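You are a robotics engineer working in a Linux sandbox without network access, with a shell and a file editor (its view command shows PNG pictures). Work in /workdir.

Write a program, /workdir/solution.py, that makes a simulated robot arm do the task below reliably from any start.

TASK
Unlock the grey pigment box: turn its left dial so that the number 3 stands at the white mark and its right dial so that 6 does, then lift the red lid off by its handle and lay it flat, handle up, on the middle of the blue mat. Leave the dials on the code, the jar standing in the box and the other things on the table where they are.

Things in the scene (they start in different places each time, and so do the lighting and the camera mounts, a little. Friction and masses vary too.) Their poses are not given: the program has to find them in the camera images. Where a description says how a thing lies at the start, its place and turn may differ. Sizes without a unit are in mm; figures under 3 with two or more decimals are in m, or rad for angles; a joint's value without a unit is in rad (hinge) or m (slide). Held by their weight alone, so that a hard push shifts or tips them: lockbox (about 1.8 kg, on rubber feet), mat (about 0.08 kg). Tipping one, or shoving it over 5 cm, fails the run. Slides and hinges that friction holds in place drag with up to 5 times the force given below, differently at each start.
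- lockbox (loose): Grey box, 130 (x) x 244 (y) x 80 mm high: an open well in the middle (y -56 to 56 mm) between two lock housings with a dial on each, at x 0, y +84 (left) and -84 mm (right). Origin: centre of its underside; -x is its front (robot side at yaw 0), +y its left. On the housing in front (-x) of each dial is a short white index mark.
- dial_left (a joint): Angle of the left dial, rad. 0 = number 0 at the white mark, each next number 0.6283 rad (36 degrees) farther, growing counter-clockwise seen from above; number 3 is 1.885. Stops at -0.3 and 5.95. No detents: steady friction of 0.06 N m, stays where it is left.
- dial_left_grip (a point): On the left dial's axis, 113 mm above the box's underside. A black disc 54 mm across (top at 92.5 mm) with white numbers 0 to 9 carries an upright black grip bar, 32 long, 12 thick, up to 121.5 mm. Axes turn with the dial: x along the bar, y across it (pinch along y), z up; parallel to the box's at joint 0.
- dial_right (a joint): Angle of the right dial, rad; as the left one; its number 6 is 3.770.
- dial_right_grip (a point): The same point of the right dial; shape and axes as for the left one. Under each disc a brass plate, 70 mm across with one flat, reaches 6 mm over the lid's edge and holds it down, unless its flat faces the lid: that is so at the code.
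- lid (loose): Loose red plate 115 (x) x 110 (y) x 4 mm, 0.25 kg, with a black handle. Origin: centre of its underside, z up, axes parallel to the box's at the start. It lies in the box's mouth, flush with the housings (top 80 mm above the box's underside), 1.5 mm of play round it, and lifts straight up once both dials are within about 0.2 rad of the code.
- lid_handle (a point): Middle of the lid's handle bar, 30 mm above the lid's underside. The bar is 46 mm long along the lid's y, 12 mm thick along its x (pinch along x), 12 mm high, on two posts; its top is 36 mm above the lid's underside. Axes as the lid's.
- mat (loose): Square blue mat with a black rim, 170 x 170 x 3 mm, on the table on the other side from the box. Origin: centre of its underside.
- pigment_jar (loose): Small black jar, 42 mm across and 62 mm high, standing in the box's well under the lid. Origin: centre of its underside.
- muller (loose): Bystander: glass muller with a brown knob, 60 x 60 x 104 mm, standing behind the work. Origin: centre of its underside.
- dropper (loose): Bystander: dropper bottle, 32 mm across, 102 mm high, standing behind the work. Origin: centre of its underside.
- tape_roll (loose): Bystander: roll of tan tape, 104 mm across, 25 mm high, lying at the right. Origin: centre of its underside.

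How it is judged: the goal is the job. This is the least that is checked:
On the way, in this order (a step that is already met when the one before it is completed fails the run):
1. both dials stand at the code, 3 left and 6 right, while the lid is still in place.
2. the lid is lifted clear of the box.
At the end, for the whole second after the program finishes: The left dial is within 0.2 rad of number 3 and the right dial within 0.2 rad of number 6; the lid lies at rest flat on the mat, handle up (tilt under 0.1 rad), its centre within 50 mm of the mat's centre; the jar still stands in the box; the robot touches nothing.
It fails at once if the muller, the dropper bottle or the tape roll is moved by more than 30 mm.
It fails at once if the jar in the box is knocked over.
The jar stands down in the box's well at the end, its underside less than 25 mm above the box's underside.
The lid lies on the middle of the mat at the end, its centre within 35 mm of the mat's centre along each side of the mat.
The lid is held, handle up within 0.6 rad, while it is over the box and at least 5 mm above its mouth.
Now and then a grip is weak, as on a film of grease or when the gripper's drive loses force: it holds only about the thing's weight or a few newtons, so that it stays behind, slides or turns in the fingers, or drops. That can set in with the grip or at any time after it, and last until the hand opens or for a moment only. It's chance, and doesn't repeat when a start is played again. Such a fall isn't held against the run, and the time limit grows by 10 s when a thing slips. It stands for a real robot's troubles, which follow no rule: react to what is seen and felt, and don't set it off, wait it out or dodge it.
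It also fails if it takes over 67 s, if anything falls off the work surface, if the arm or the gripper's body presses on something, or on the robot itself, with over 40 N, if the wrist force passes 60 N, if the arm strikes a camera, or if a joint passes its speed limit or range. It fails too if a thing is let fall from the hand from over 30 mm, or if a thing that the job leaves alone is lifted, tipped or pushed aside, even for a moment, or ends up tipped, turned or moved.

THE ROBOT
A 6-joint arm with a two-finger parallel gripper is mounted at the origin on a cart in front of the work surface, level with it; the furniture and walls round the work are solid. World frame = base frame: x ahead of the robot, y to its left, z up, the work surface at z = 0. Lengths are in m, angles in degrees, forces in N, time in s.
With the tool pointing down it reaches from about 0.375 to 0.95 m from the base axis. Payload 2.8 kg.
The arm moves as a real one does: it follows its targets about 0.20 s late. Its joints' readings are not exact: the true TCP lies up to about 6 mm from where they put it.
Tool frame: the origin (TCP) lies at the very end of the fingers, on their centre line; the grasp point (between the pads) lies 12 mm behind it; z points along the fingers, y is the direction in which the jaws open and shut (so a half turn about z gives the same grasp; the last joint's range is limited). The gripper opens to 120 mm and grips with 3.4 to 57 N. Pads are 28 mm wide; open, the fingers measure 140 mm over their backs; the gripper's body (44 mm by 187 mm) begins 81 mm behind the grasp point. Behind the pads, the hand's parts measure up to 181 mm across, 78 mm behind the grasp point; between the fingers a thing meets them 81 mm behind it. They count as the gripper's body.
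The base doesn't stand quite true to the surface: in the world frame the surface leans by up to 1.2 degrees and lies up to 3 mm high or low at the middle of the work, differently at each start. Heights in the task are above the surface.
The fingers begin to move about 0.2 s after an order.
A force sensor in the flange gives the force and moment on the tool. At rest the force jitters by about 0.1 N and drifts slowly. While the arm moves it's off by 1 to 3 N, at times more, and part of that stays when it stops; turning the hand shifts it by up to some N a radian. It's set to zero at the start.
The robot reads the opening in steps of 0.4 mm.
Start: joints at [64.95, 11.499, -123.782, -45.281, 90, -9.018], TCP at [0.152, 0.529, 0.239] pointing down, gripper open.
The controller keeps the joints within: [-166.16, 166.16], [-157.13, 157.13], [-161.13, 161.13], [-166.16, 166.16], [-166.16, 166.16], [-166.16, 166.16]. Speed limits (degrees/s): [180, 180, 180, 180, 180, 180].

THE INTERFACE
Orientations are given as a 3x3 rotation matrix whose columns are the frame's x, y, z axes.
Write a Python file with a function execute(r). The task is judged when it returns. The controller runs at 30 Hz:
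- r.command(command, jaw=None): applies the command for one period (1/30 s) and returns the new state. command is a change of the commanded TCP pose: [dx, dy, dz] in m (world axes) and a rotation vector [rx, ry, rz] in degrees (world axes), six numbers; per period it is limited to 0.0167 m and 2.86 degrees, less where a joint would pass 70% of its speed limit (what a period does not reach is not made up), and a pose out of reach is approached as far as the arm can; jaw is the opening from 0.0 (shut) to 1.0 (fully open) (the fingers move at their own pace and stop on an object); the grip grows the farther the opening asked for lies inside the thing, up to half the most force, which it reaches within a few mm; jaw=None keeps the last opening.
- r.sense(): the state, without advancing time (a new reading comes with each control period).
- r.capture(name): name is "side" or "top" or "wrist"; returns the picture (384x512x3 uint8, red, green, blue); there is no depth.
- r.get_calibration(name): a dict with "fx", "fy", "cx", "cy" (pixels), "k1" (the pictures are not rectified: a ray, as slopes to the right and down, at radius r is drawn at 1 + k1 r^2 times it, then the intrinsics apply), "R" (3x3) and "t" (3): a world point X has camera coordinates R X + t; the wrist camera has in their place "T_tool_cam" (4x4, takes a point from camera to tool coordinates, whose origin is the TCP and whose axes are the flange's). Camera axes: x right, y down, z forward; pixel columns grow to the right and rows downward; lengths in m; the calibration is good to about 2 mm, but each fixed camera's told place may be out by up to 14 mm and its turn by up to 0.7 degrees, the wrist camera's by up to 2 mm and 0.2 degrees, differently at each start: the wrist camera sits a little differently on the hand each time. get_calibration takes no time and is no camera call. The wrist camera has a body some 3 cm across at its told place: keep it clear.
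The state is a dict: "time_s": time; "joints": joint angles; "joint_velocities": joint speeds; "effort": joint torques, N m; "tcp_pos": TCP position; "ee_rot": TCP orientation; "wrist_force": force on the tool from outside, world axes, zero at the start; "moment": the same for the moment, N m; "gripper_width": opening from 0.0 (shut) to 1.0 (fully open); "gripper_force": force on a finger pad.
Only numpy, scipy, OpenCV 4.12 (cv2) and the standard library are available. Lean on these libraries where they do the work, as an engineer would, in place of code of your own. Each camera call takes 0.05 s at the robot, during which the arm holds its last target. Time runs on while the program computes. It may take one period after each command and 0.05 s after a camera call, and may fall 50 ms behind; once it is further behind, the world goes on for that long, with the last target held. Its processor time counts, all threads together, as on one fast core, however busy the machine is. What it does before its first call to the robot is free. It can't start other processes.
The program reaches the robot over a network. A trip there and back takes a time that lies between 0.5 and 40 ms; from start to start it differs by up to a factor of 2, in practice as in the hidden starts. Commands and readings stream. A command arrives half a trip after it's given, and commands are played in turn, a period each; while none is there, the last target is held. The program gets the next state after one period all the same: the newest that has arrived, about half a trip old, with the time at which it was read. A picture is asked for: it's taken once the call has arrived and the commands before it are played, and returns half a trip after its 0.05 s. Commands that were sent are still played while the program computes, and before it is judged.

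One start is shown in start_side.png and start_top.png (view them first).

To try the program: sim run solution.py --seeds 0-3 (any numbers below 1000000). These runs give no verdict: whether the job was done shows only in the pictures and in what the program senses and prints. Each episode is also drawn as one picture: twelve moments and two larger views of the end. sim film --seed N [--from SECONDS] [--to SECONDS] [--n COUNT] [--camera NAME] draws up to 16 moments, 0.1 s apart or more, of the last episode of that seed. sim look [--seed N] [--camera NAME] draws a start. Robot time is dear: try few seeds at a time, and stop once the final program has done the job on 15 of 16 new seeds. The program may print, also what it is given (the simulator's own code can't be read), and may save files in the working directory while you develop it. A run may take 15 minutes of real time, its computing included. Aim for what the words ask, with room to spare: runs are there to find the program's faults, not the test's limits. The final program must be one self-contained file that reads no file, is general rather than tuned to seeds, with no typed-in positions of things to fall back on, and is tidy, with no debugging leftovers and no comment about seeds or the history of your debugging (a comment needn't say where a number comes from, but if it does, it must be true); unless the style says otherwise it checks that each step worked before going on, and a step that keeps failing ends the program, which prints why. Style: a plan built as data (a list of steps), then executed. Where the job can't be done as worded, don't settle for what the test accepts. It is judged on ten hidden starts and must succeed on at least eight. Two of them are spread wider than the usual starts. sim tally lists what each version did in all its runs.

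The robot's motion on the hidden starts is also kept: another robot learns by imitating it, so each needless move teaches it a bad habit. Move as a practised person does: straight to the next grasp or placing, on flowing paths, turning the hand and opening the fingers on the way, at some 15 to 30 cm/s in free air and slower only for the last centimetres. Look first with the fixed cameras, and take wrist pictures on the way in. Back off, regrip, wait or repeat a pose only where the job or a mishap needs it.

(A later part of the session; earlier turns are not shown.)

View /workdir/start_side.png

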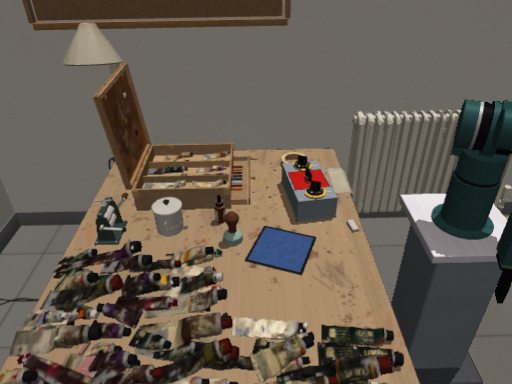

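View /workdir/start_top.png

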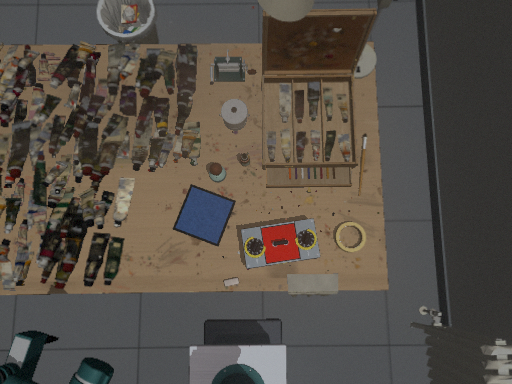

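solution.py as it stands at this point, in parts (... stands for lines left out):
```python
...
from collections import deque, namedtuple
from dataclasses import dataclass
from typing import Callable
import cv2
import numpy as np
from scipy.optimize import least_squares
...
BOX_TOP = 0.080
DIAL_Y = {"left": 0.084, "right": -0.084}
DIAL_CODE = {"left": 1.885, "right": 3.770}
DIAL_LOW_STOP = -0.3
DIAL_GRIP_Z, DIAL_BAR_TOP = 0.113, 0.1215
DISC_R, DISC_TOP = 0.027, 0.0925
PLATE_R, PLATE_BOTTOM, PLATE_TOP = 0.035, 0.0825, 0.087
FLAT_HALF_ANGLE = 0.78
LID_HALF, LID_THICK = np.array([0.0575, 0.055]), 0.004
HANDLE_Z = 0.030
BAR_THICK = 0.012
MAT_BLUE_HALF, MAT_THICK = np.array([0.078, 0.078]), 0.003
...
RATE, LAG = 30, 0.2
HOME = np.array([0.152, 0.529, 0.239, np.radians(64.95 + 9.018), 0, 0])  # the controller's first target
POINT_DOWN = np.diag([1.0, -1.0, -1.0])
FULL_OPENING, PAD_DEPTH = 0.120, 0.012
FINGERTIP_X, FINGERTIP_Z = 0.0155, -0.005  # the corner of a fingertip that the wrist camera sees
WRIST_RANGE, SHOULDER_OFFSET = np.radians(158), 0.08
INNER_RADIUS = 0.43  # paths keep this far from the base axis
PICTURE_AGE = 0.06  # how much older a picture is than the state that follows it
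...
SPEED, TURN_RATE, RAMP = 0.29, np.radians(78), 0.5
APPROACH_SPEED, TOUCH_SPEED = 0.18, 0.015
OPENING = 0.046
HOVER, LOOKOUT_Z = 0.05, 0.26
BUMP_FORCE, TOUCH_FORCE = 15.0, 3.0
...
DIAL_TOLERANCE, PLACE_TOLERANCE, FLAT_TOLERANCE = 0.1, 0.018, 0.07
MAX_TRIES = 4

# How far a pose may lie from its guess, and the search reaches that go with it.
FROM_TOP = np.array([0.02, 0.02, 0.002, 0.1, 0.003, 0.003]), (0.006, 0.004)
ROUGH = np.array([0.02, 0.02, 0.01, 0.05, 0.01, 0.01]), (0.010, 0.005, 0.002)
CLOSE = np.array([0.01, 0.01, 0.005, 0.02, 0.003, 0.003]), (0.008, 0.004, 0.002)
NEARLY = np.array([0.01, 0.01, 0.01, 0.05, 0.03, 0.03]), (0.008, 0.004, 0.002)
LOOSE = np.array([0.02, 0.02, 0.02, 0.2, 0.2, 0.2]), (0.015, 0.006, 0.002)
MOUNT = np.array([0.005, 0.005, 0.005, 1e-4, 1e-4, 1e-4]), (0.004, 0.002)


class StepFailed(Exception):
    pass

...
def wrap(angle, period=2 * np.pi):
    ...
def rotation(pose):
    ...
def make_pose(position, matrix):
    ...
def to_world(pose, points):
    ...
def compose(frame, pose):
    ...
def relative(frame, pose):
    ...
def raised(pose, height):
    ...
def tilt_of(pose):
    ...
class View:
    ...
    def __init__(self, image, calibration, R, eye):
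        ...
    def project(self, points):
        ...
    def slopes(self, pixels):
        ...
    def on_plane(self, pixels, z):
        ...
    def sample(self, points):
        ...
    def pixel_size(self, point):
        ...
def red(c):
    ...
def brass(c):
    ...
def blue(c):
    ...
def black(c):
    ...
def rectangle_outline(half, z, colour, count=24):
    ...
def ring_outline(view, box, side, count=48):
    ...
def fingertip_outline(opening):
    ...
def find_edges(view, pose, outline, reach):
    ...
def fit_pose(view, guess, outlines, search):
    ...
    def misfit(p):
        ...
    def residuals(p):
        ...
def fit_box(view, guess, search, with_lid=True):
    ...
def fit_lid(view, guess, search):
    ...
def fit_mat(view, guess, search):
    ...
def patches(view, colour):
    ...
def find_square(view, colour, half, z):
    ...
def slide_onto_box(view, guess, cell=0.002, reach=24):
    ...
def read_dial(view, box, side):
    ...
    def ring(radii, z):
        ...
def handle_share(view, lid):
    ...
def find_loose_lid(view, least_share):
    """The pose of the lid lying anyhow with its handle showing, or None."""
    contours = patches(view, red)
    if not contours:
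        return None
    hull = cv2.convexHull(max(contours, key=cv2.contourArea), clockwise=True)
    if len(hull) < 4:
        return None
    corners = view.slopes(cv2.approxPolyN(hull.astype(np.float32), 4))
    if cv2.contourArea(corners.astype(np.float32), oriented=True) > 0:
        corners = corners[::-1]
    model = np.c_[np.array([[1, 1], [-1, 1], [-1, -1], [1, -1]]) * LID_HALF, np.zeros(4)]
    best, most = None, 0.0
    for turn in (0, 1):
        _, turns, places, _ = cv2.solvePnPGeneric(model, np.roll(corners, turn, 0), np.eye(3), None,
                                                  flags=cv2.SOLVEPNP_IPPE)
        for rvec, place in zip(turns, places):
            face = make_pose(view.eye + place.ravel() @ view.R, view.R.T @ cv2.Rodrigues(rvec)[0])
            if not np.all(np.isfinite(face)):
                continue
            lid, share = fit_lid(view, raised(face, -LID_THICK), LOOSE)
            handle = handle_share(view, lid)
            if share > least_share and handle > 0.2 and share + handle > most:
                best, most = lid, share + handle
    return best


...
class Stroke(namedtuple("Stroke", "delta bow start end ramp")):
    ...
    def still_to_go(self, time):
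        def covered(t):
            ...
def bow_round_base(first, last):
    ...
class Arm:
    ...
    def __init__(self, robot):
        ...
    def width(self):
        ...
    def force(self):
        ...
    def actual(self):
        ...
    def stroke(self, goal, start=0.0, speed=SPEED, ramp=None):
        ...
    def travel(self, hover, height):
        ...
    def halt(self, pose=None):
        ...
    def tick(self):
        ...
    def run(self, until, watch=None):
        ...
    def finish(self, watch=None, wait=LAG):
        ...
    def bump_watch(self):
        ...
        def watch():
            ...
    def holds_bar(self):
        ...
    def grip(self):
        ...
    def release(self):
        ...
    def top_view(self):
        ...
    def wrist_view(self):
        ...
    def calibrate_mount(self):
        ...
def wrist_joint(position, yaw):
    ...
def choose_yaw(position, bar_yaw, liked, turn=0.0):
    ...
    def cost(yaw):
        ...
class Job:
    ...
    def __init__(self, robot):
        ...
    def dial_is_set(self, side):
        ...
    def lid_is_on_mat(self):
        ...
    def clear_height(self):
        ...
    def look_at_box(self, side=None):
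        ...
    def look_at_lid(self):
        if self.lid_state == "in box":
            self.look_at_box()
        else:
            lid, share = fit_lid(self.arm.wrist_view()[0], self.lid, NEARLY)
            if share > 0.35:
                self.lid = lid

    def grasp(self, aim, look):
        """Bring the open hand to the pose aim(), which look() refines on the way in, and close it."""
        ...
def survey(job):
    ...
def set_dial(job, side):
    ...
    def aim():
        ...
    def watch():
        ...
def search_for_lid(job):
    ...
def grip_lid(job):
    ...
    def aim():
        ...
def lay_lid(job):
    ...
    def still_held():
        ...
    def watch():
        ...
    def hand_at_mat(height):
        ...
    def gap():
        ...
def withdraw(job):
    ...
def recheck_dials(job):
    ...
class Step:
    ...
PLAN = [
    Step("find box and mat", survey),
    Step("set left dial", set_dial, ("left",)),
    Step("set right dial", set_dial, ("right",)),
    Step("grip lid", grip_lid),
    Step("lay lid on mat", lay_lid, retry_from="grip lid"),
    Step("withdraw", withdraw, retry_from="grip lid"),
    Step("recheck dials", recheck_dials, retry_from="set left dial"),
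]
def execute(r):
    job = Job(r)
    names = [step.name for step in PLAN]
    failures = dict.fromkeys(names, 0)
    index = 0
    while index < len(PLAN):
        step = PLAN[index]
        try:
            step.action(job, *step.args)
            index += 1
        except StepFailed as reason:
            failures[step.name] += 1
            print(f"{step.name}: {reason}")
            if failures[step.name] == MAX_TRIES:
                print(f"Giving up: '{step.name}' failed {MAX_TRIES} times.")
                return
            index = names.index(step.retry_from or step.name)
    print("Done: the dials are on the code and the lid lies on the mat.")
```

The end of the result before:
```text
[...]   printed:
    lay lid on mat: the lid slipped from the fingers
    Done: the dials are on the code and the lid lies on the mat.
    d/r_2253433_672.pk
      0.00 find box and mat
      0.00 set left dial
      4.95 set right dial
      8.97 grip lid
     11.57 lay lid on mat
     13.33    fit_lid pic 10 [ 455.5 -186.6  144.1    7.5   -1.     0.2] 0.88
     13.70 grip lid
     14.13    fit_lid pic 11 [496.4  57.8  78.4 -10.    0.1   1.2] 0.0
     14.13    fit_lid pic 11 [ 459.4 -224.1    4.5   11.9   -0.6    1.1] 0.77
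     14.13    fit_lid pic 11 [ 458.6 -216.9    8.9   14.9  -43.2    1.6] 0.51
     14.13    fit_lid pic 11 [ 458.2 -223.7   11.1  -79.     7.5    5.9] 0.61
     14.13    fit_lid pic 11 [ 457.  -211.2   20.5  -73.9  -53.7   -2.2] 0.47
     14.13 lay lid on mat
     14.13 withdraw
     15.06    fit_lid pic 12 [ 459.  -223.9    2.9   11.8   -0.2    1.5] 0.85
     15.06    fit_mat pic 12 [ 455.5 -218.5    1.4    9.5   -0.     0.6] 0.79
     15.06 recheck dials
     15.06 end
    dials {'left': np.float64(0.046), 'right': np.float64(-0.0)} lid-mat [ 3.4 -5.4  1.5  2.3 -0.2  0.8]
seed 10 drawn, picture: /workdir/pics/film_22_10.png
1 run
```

```bash
cd /workdir; python3 plot.py d/r_2253244_2093.pk; python3 -c "
import pickle,cv2,numpy as np
L=pickle.load(open('d/r_2253244_2093.pk','rb'))['pics']
cv2.imwrite('m.png',cv2.resize(np.hstack([L[10][1],L[12][1]])[...,::-1],None,fx=1.8,fy=1.8,interpolation=cv2.INTER_CUBIC))"
```

View /workdir/m.png

View /workdir/pics/film_21_9.png

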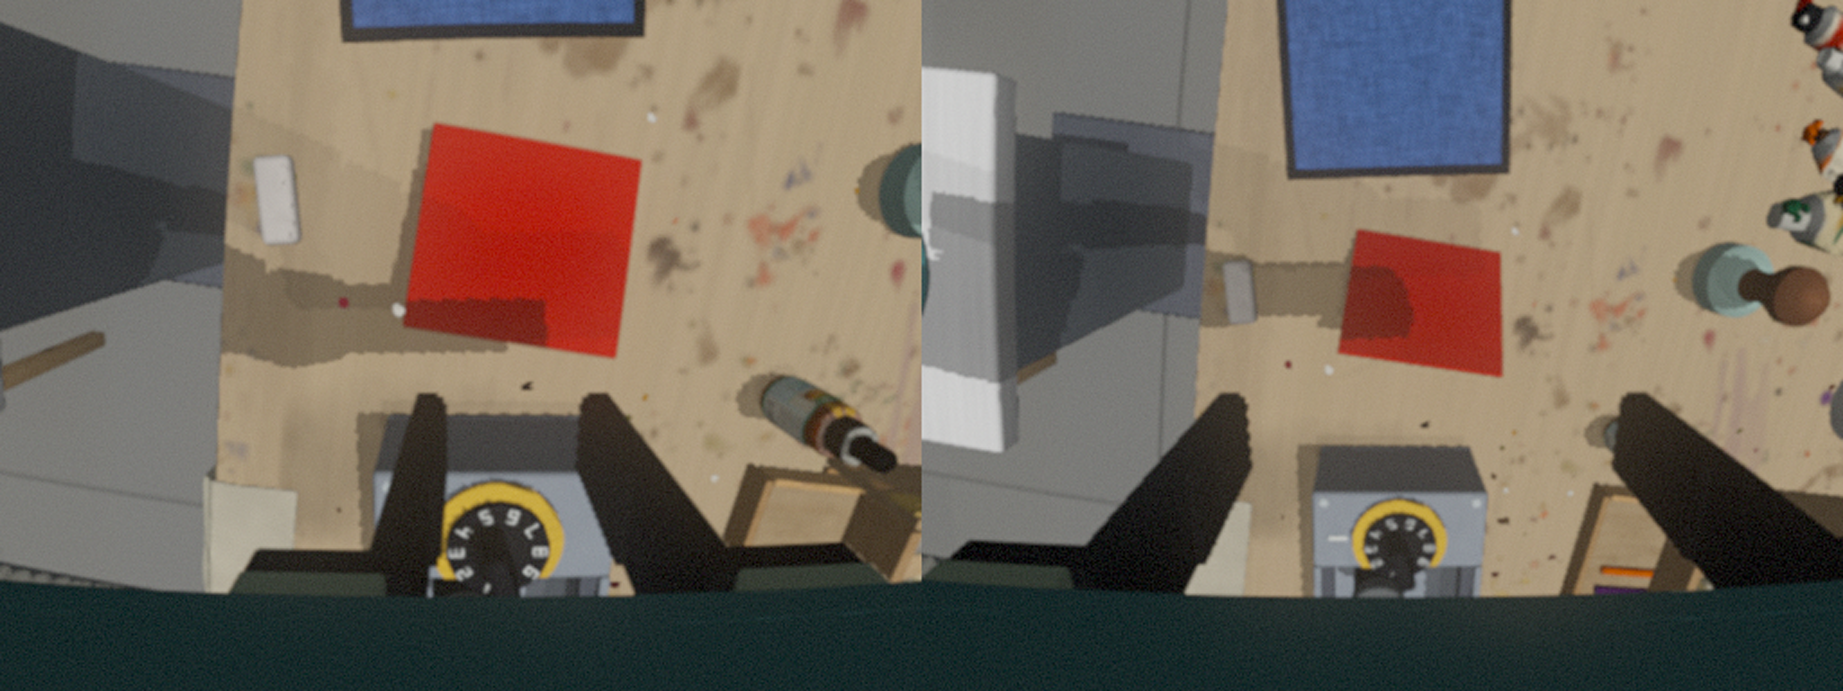

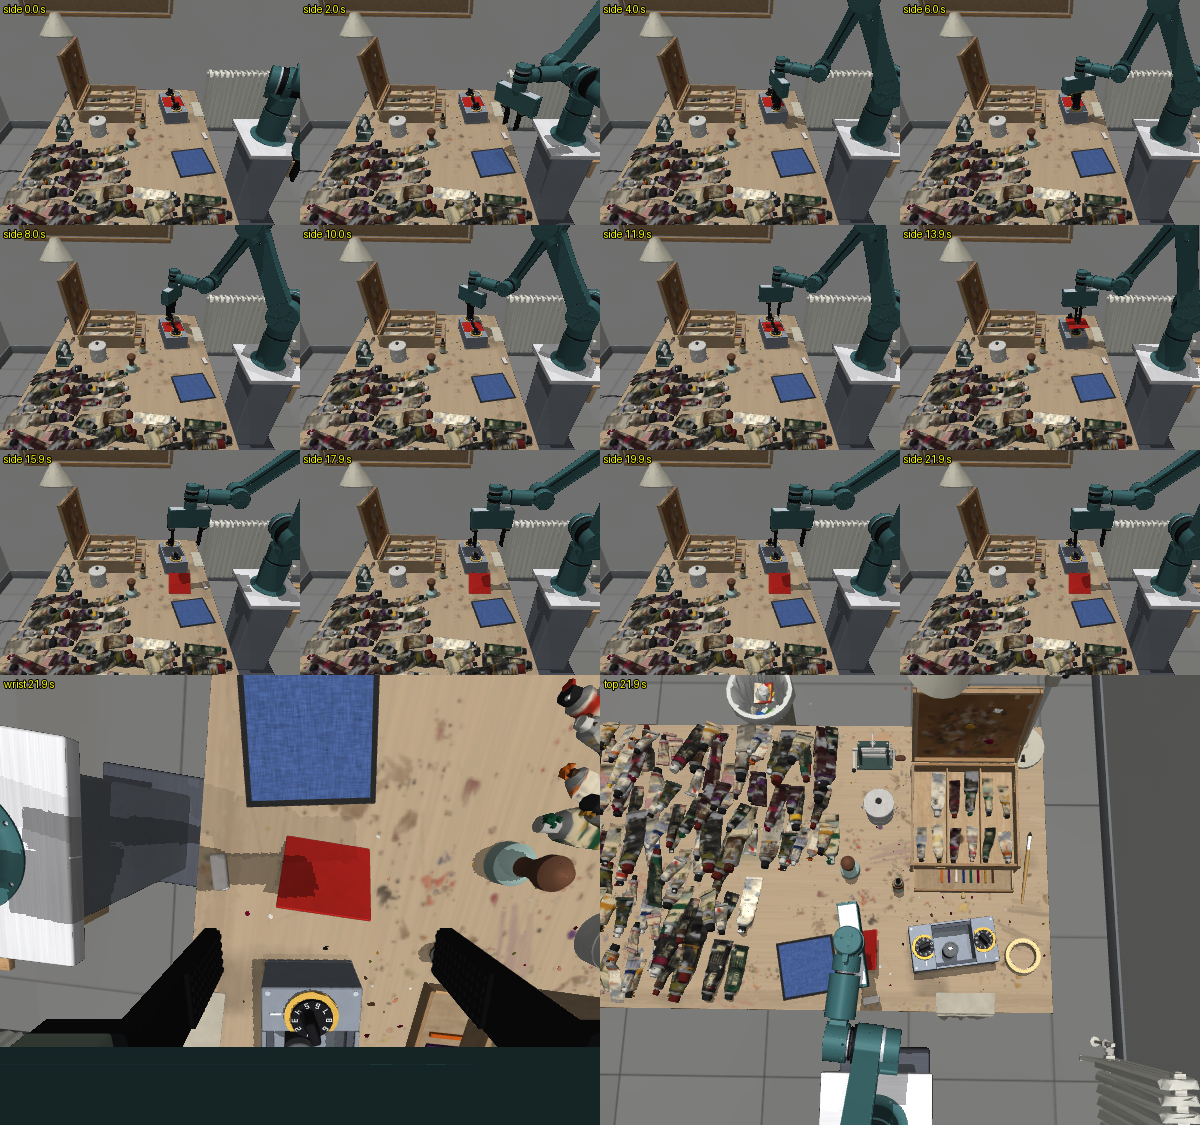

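```bash
cd /workdir; cat > edit.py <<'E'
s=open('solution.py').read()
def rep(a,b):
    global s
    assert s.count(a)==1,a
    s=s.replace(a,b)
rep('''            self.look_at_box()
        else:
            lid, share = fit_lid(self.arm.wrist_view()[0], self.lid, NEARLY)
            if share > 0.35:
                self.lid = lid
''','''            self.look_at_box()
            return
        lid, share = fit_lid(self.arm.wrist_view()[0], self.lid, LOOSE)
        if share < 0.35:
            self.arm.halt()
            raise StepFailed("the lid is no longer where it was seen")
        self.lid = lid
''')
rep('''NEARLY = np.array([0.01, 0.01, 0.01, 0.05, 0.03, 0.03]), (0.008, 0.004, 0.002)
''','')
rep('''    print("Done: the dials are on the code and the lid lies on the mat.")''','''    left, right = (job.dials[side] - DIAL_CODE[side] for side in DIAL_Y)
    print(f"Done: the dials read {left:+.2f} and {right:+.2f} rad from the code, and the lid lies "
          f"{1000 * np.linalg.norm(job.lid[:2] - job.mat[:2]):.0f} mm from the middle of the mat.")''')
rep('''    contours = patches(view, red)
    if not contours:
        return None
    hull = cv2.convexHull(max(contours, key=cv2.contourArea), clockwise=True)
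''','''    contours = patches(view, red)
    if not contours:
        return None
    hull = cv2.convexHull(max(contours, key=cv2.contourArea))
''')
open('solution.py','w').write(s)
E
python3 edit.py; python3 plot.py d/r_2251097_1843.pk; sed -n '/the steps$/,$p' solution.py; python3 -m pyflakes solution.py 2>&1 | head -3; awk 'length>120' solution.py
python3 - <<'E'
from solution import *
import pickle
L=pickle.load(open('d/r_2252098_2378.pk','rb'));M=L['mount']
for n,im,a,b in L['pics'][10:14]:
    v=View(im,L['cal']['wrist'],(a['ee_rot']@M[:3,:3]).T,a['tcp_pos']+a['ee_rot']@M[:3,3]);print(np.round(find_loose_lid(v,.5),3))
E
```

View /workdir/plot.png

```text
# ------------------------------------------------------------------ the steps

class Job:
    """The arm and what is known of the scene."""

    def __init__(self, robot):
        self.arm = Arm(robot)
        self.box = self.mat = self.box_from_top = self.mat_from_top = None
        self.seen_closely = False
        self.dials = {}
        self.lid_state = "in box"  # then "held", "loose" (its pose must be found again), "laid" or "placed"
        self.lid = self.lid_in_hand = None
        self.mishap = False

    def dial_is_set(self, side):
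        return abs(self.dials[side] - DIAL_CODE[side]) < DIAL_TOLERANCE

    def lid_is_on_mat(self):
        return np.linalg.norm(self.lid[:2] - self.mat[:2]) < PLACE_TOLERANCE and tilt_of(self.lid) < FLAT_TOLERANCE

    def clear_height(self):
        """A height at which the fingers pass over the dials."""
        return self.box[2] + DIAL_BAR_TOP + 0.03

    def look_at_box(self, side=None):
        """Update the box, and one of its dials, from a wrist picture."""
        view, _ = self.arm.wrist_view()
        closed = self.lid_state == "in box"
        box, share = fit_box(view, self.box, CLOSE, closed) if self.seen_closely else (None, 0.0)
        if closed and share < 0.33:
            wider = fit_box(view, slide_onto_box(view, self.box), ROUGH)
            box, share = max((box, share), wider, key=lambda fit: fit[1])
        if share < 0.2:
            return
        self.box, self.seen_closely = box, True
        if closed:
            # The top camera errs alike for box and mat, and both stand on the same plane.
            self.lid = raised(box, BOX_TOP - LID_THICK)
            self.mat = self.mat_from_top + np.r_[box[:2] - self.box_from_top[:2], np.zeros(4)]
            self.mat[2] = box[2] - (self.mat[:2] - box[:2]) @ rotation(box)[:2, 2]
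        angle = read_dial(view, box, side) if side else None
        if angle is not None:
            self.dials[side] = angle

    def look_at_lid(self):
        if self.lid_state == "in box":
            self.look_at_box()
            return
        lid, share = fit_lid(self.arm.wrist_view()[0], self.lid, LOOSE)
        if share < 0.35:
            self.arm.halt()
            raise StepFailed("the lid is no longer where it was seen")
        self.lid = lid

    def grasp(self, aim, look):
        """Bring the open hand to the pose aim(), which look() refines on the way in, and close it."""
        arm = self.arm
        arm.release()
        arm.opening = OPENING
        target = aim()
        offset = relative(target, arm.goal)
        if np.hypot(*offset[:2]) < 0.008:
            looks = [max(arm.stroke(target, speed=APPROACH_SPEED) - 0.3, arm.clock + LAG)]
        else:
            arrival = arm.travel(raised(target, HOVER), self.clear_height())
            end = arm.stroke(target, arrival - 0.25, APPROACH_SPEED, ramp=0.42)
            looks = [arrival - 0.3, max(arrival + LAG, end - 0.4)]
        watch = None
        for moment in looks:
            arm.run(moment, watch)
            look()
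            arm.stroke(aim())
            watch = watch or arm.bump_watch()
        if not self.seen_closely:
            arm.halt()
            raise StepFailed("the wrist camera does not find the box")
        arm.finish(watch, wait=-0.05)
        arm.grip()


def survey(job):
    view = job.arm.top_view()
    lid = find_square(view, red, LID_HALF, BOX_TOP)
    mat = find_square(view, blue, MAT_BLUE_HALF, MAT_THICK)
    if lid is None or mat is None:
        raise StepFailed(f"the top camera does not find the {'lid' if lid is None else 'mat'}")
    # The lid is almost square, so the dials decide the box's turn; its front is the side nearer the robot.
    guesses = [np.r_[lid[:3], wrap(lid[3] + turn, np.pi), 0, 0] for turn in (0, np.pi / 2)]
    box, share = max((fit_box(view, guess, FROM_TOP) for guess in guesses), key=lambda fit: fit[1])
    job.dials = {side: read_dial(view, box, side) for side in DIAL_Y}
    if share < 0.4 or None in job.dials.values():
        raise StepFailed("the top camera does not make out the dials")
    job.box = job.box_from_top = np.r_[to_world(box, [0, 0, BOX_TOP])[:2], 0, box[3], 0, 0]
    job.mat = job.mat_from_top = mat
    job.lid = raised(job.box, BOX_TOP - LID_THICK)
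    job.arm.calibrate_mount()


def set_dial(job, side):
    arm = job.arm
    if job.dial_is_set(side):
        return

    def aim():
        point = to_world(job.box, [0, DIAL_Y[side], DIAL_GRIP_Z - PAD_DEPTH])
        yaw = choose_yaw(point, job.box[3] + job.dials[side], job.box[3], DIAL_CODE[side] - job.dials[side])
        return np.r_[point, yaw, 0, 0]

    def watch():
        if not arm.holds_bar():
            arm.halt(arm.actual)
            job.dials[side] += arm.actual[3] - start
            raise StepFailed("the bar forced the fingers open")

    job.grasp(aim, lambda: job.look_at_box(side))
    start, joint = arm.goal[3], np.radians(arm.state["joints"][5])
    turn = np.clip(DIAL_CODE[side] - job.dials[side], joint - WRIST_RANGE, joint + WRIST_RANGE)
    arm.stroke(arm.goal + [0, 0, 0, turn, 0, 0], ramp=0.35)
    arm.finish(watch)
    job.dials[side] += turn
    job.look_at_box(side)
    arm.release()
    if not job.dial_is_set(side):
        raise StepFailed(f"it stands {job.dials[side] - DIAL_CODE[side]:+.2f} rad from the code")


def search_for_lid(job):
    """Find the loose lid: from where the hand is if it shows well there, else from higher up."""
    arm = job.arm
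    arm.release()
    arm.finish(wait=0.25)
    view, _ = arm.wrist_view()
    lid, share = fit_lid(view, job.lid, LOOSE)
    if share > 0.55 and handle_share(view, lid) > 0.2:
        return lid
    lid, spot = find_loose_lid(view, 0.75), arm.pose[:2]
    for _ in range(2):
        if lid is not None:
            break
        largest = max(patches(view, red), key=cv2.contourArea, default=None)
        if largest is not None and cv2.contourArea(largest) > 800:
            spot = view.on_plane(largest.mean(0), BOX_TOP / 2)[0, :2]
            spot *= max(1.0, INNER_RADIUS / np.linalg.norm(spot))
        arrival = arm.travel(np.r_[spot, LOOKOUT_Z, arm.goal[3], 0, 0], job.clear_height())
        arm.run(arrival - 0.3)
        arm.opening = FULL_OPENING
        arm.finish()
        view, _ = arm.wrist_view()
        lid = find_loose_lid(view, 0.5)
    if lid is None:
        raise StepFailed("the lid is not to be seen with its handle up")
    return lid


def grip_lid(job):
    arm = job.arm
    if job.lid_state == "loose":
        job.mishap = True
        job.lid = search_for_lid(job)
        if job.lid_is_on_mat():
            job.lid_state = "laid"
    if job.lid_state not in ("in box", "loose"):
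        return
    if tilt_of(job.lid) > 1.0:
        raise StepFailed("the lid stands too steeply to be gripped")

    def aim():
        point = to_world(job.lid, [0, 0, HANDLE_Z - PAD_DEPTH])
        tilt = job.lid[4:] * (tilt_of(job.lid) > 0.05)
        return np.r_[point, choose_yaw(point, job.lid[3] + np.pi / 2, arm.goal[3]), tilt]

    job.grasp(aim, job.look_at_lid)
    job.lid_state, job.lid_in_hand = "held", relative(arm.actual, job.lid)


def lay_lid(job):
    arm = job.arm
    if job.lid_state != "held":
        return
    bump = arm.bump_watch()

    def still_held():
        if not arm.holds_bar():
            arm.halt()
            job.lid_state = "loose"
            raise StepFailed("the lid slipped from the fingers")

    def watch():
        still_held()
        bump()

    def hand_at_mat(height):
        """The hand's pose that holds the lid level and square this high over the middle of the mat."""
        lid = np.r_[job.mat[:2], job.mat[2] + MAT_THICK + height, lid_yaw, 0, 0]
        hand = compose(lid, relative(job.lid_in_hand, np.zeros(6)))
        hand[3] = arm.goal[3] + wrap(hand[3] - arm.goal[3])
        return hand

    def gap():
        return compose(arm.actual, job.lid_in_hand)[2] - job.mat[2] - MAT_THICK

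    lid = compose(arm.goal, job.lid_in_hand)
    turns = wrap(job.mat[3] - lid[3], np.pi / 2) + np.array([0, -np.pi / 2, np.pi / 2])
    lid_yaw = lid[3] + next(t for t in turns if abs(wrist_joint(job.mat, arm.goal[3] + t)) < WRIST_RANGE)
    arrival = arm.travel(hand_at_mat(HOVER), job.clear_height() + 0.012 + LID_HALF[0] * np.sin(tilt_of(lid)))
    near = arm.stroke(hand_at_mat(0.007), arrival - 0.35)

    # If the lid has slid or turned in the fingers, aim the hand so that it still lands flat.
    arm.run(arrival - 0.15, watch)
    view, hand = arm.wrist_view()
    expected = compose(hand, job.lid_in_hand)
    seen, share = fit_lid(view, expected, LOOSE)
    moved = relative(expected, seen)
    if share > 0.3 and (np.linalg.norm(moved[:3]) > 0.003 or np.linalg.norm(moved[3:]) > 0.06):
        job.lid_in_hand = relative(hand, seen)
        near = max(near, arm.stroke(hand_at_mat(0.007)))

    # The last millimetres are felt for, as the table's height is known only roughly.
    end = arm.stroke(hand_at_mat(-0.015), near - 0.2, TOUCH_SPEED, ramp=0.15)
    while gap() > 0.025 and arm.clock < end:
        arm.run(arm.clock + 1 / RATE, watch)
    recent = deque([arm.force[2]], maxlen=10)
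    while arm.force[2] - np.median(recent) < TOUCH_FORCE * (1 if gap() < 0.009 else 2.5):
        if arm.clock > end + LAG:
            raise StepFailed("the lid does not touch the mat")
        recent.append(arm.force[2])
        arm.run(arm.clock + 1 / RATE, still_held)
    arm.halt(np.r_[arm.pose[:2], arm.actual[2] + 0.001, arm.pose[3:]])
    job.lid_state, job.lid = "laid", compose(arm.actual, job.lid_in_hand)
    arm.release()


def withdraw(job):
    """Lift the hand away and check the lid against the mat."""
    arm = job.arm
    arm.stroke(np.r_[arm.goal[:2], max(arm.goal[2], job.clear_height()), arm.goal[3:]])
    arm.finish(wait=0.1)
    if job.lid_state == "placed":
        return
    view, _ = arm.wrist_view()
    lid, lid_share = fit_lid(view, job.lid, LOOSE)
    mat, mat_share = fit_mat(view, job.mat, ROUGH)
    job.lid, job.mat = lid, mat if mat_share > 0.3 else job.mat
    if lid_share < 0.4 or not job.lid_is_on_mat():
        job.lid_state = "loose"
        raise StepFailed("the lid is not flat on the middle of the mat")
    job.lid_state = "placed"


def recheck_dials(job):
    """A lid that fell may have struck a dial."""
    if not job.mishap:
        return
    view = job.arm.top_view()
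    box, share = fit_box(view, job.box_from_top, FROM_TOP, with_lid=False)
    for side in DIAL_Y:
        angle = read_dial(view, box, side) if share > 0.5 else None
        if angle is not None and abs(angle - DIAL_CODE[side]) > 1.3 * DIAL_TOLERANCE:
            job.dials[side] = angle
    if not all(map(job.dial_is_set, DIAL_Y)):
        raise StepFailed("a dial has left the code")


# ------------------------------------------------------------------ the plan

@dataclass(frozen=True)
class Step:
    """An action raises StepFailed if it did not work, and does nothing if its end is already met."""
    name: str
    action: Callable
    args: tuple = ()
    retry_from: str = ""  # the step to go back to after a failure, if not this one


PLAN = [
    Step("find box and mat", survey),
    Step("set left dial", set_dial, ("left",)),
    Step("set right dial", set_dial, ("right",)),
    Step("grip lid", grip_lid),
    Step("lay lid on mat", lay_lid, retry_from="grip lid"),
    Step("withdraw", withdraw, retry_from="grip lid"),
    Step("recheck dials", recheck_dials, retry_from="set left dial"),
]


def execute(r):
    job = Job(r)
    names = [step.name for step in PLAN]
    failures = dict.fromkeys(names, 0)
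    index = 0
    while index < len(PLAN):
        step = PLAN[index]
        try:
            step.action(job, *step.args)
            index += 1
        except StepFailed as reason:
            failures[step.name] += 1
            print(f"{step.name}: {reason}")
            if failures[step.name] == MAX_TRIES:
                print(f"Giving up: '{step.name}' failed {MAX_TRIES} times.")
                return
            index = names.index(step.retry_from or step.name)
    left, right = (job.dials[side] - DIAL_CODE[side] for side in DIAL_Y)
    print(f"Done: the dials read {left:+.2f} and {right:+.2f} rad from the code, and the lid lies "
          f"{1000 * np.linalg.norm(job.lid[:2] - job.mat[:2]):.0f} mm from the middle of the mat.")
[ 0.583 -0.04  -0.009 -0.348  0.009  0.022]
[ 0.584 -0.041 -0.014 -0.347  0.002  0.014]
[ 0.583 -0.039 -0.009 -0.344  0.015  0.032]
[ 0.583 -0.039 -0.005 -0.345  0.011  0.011]
```

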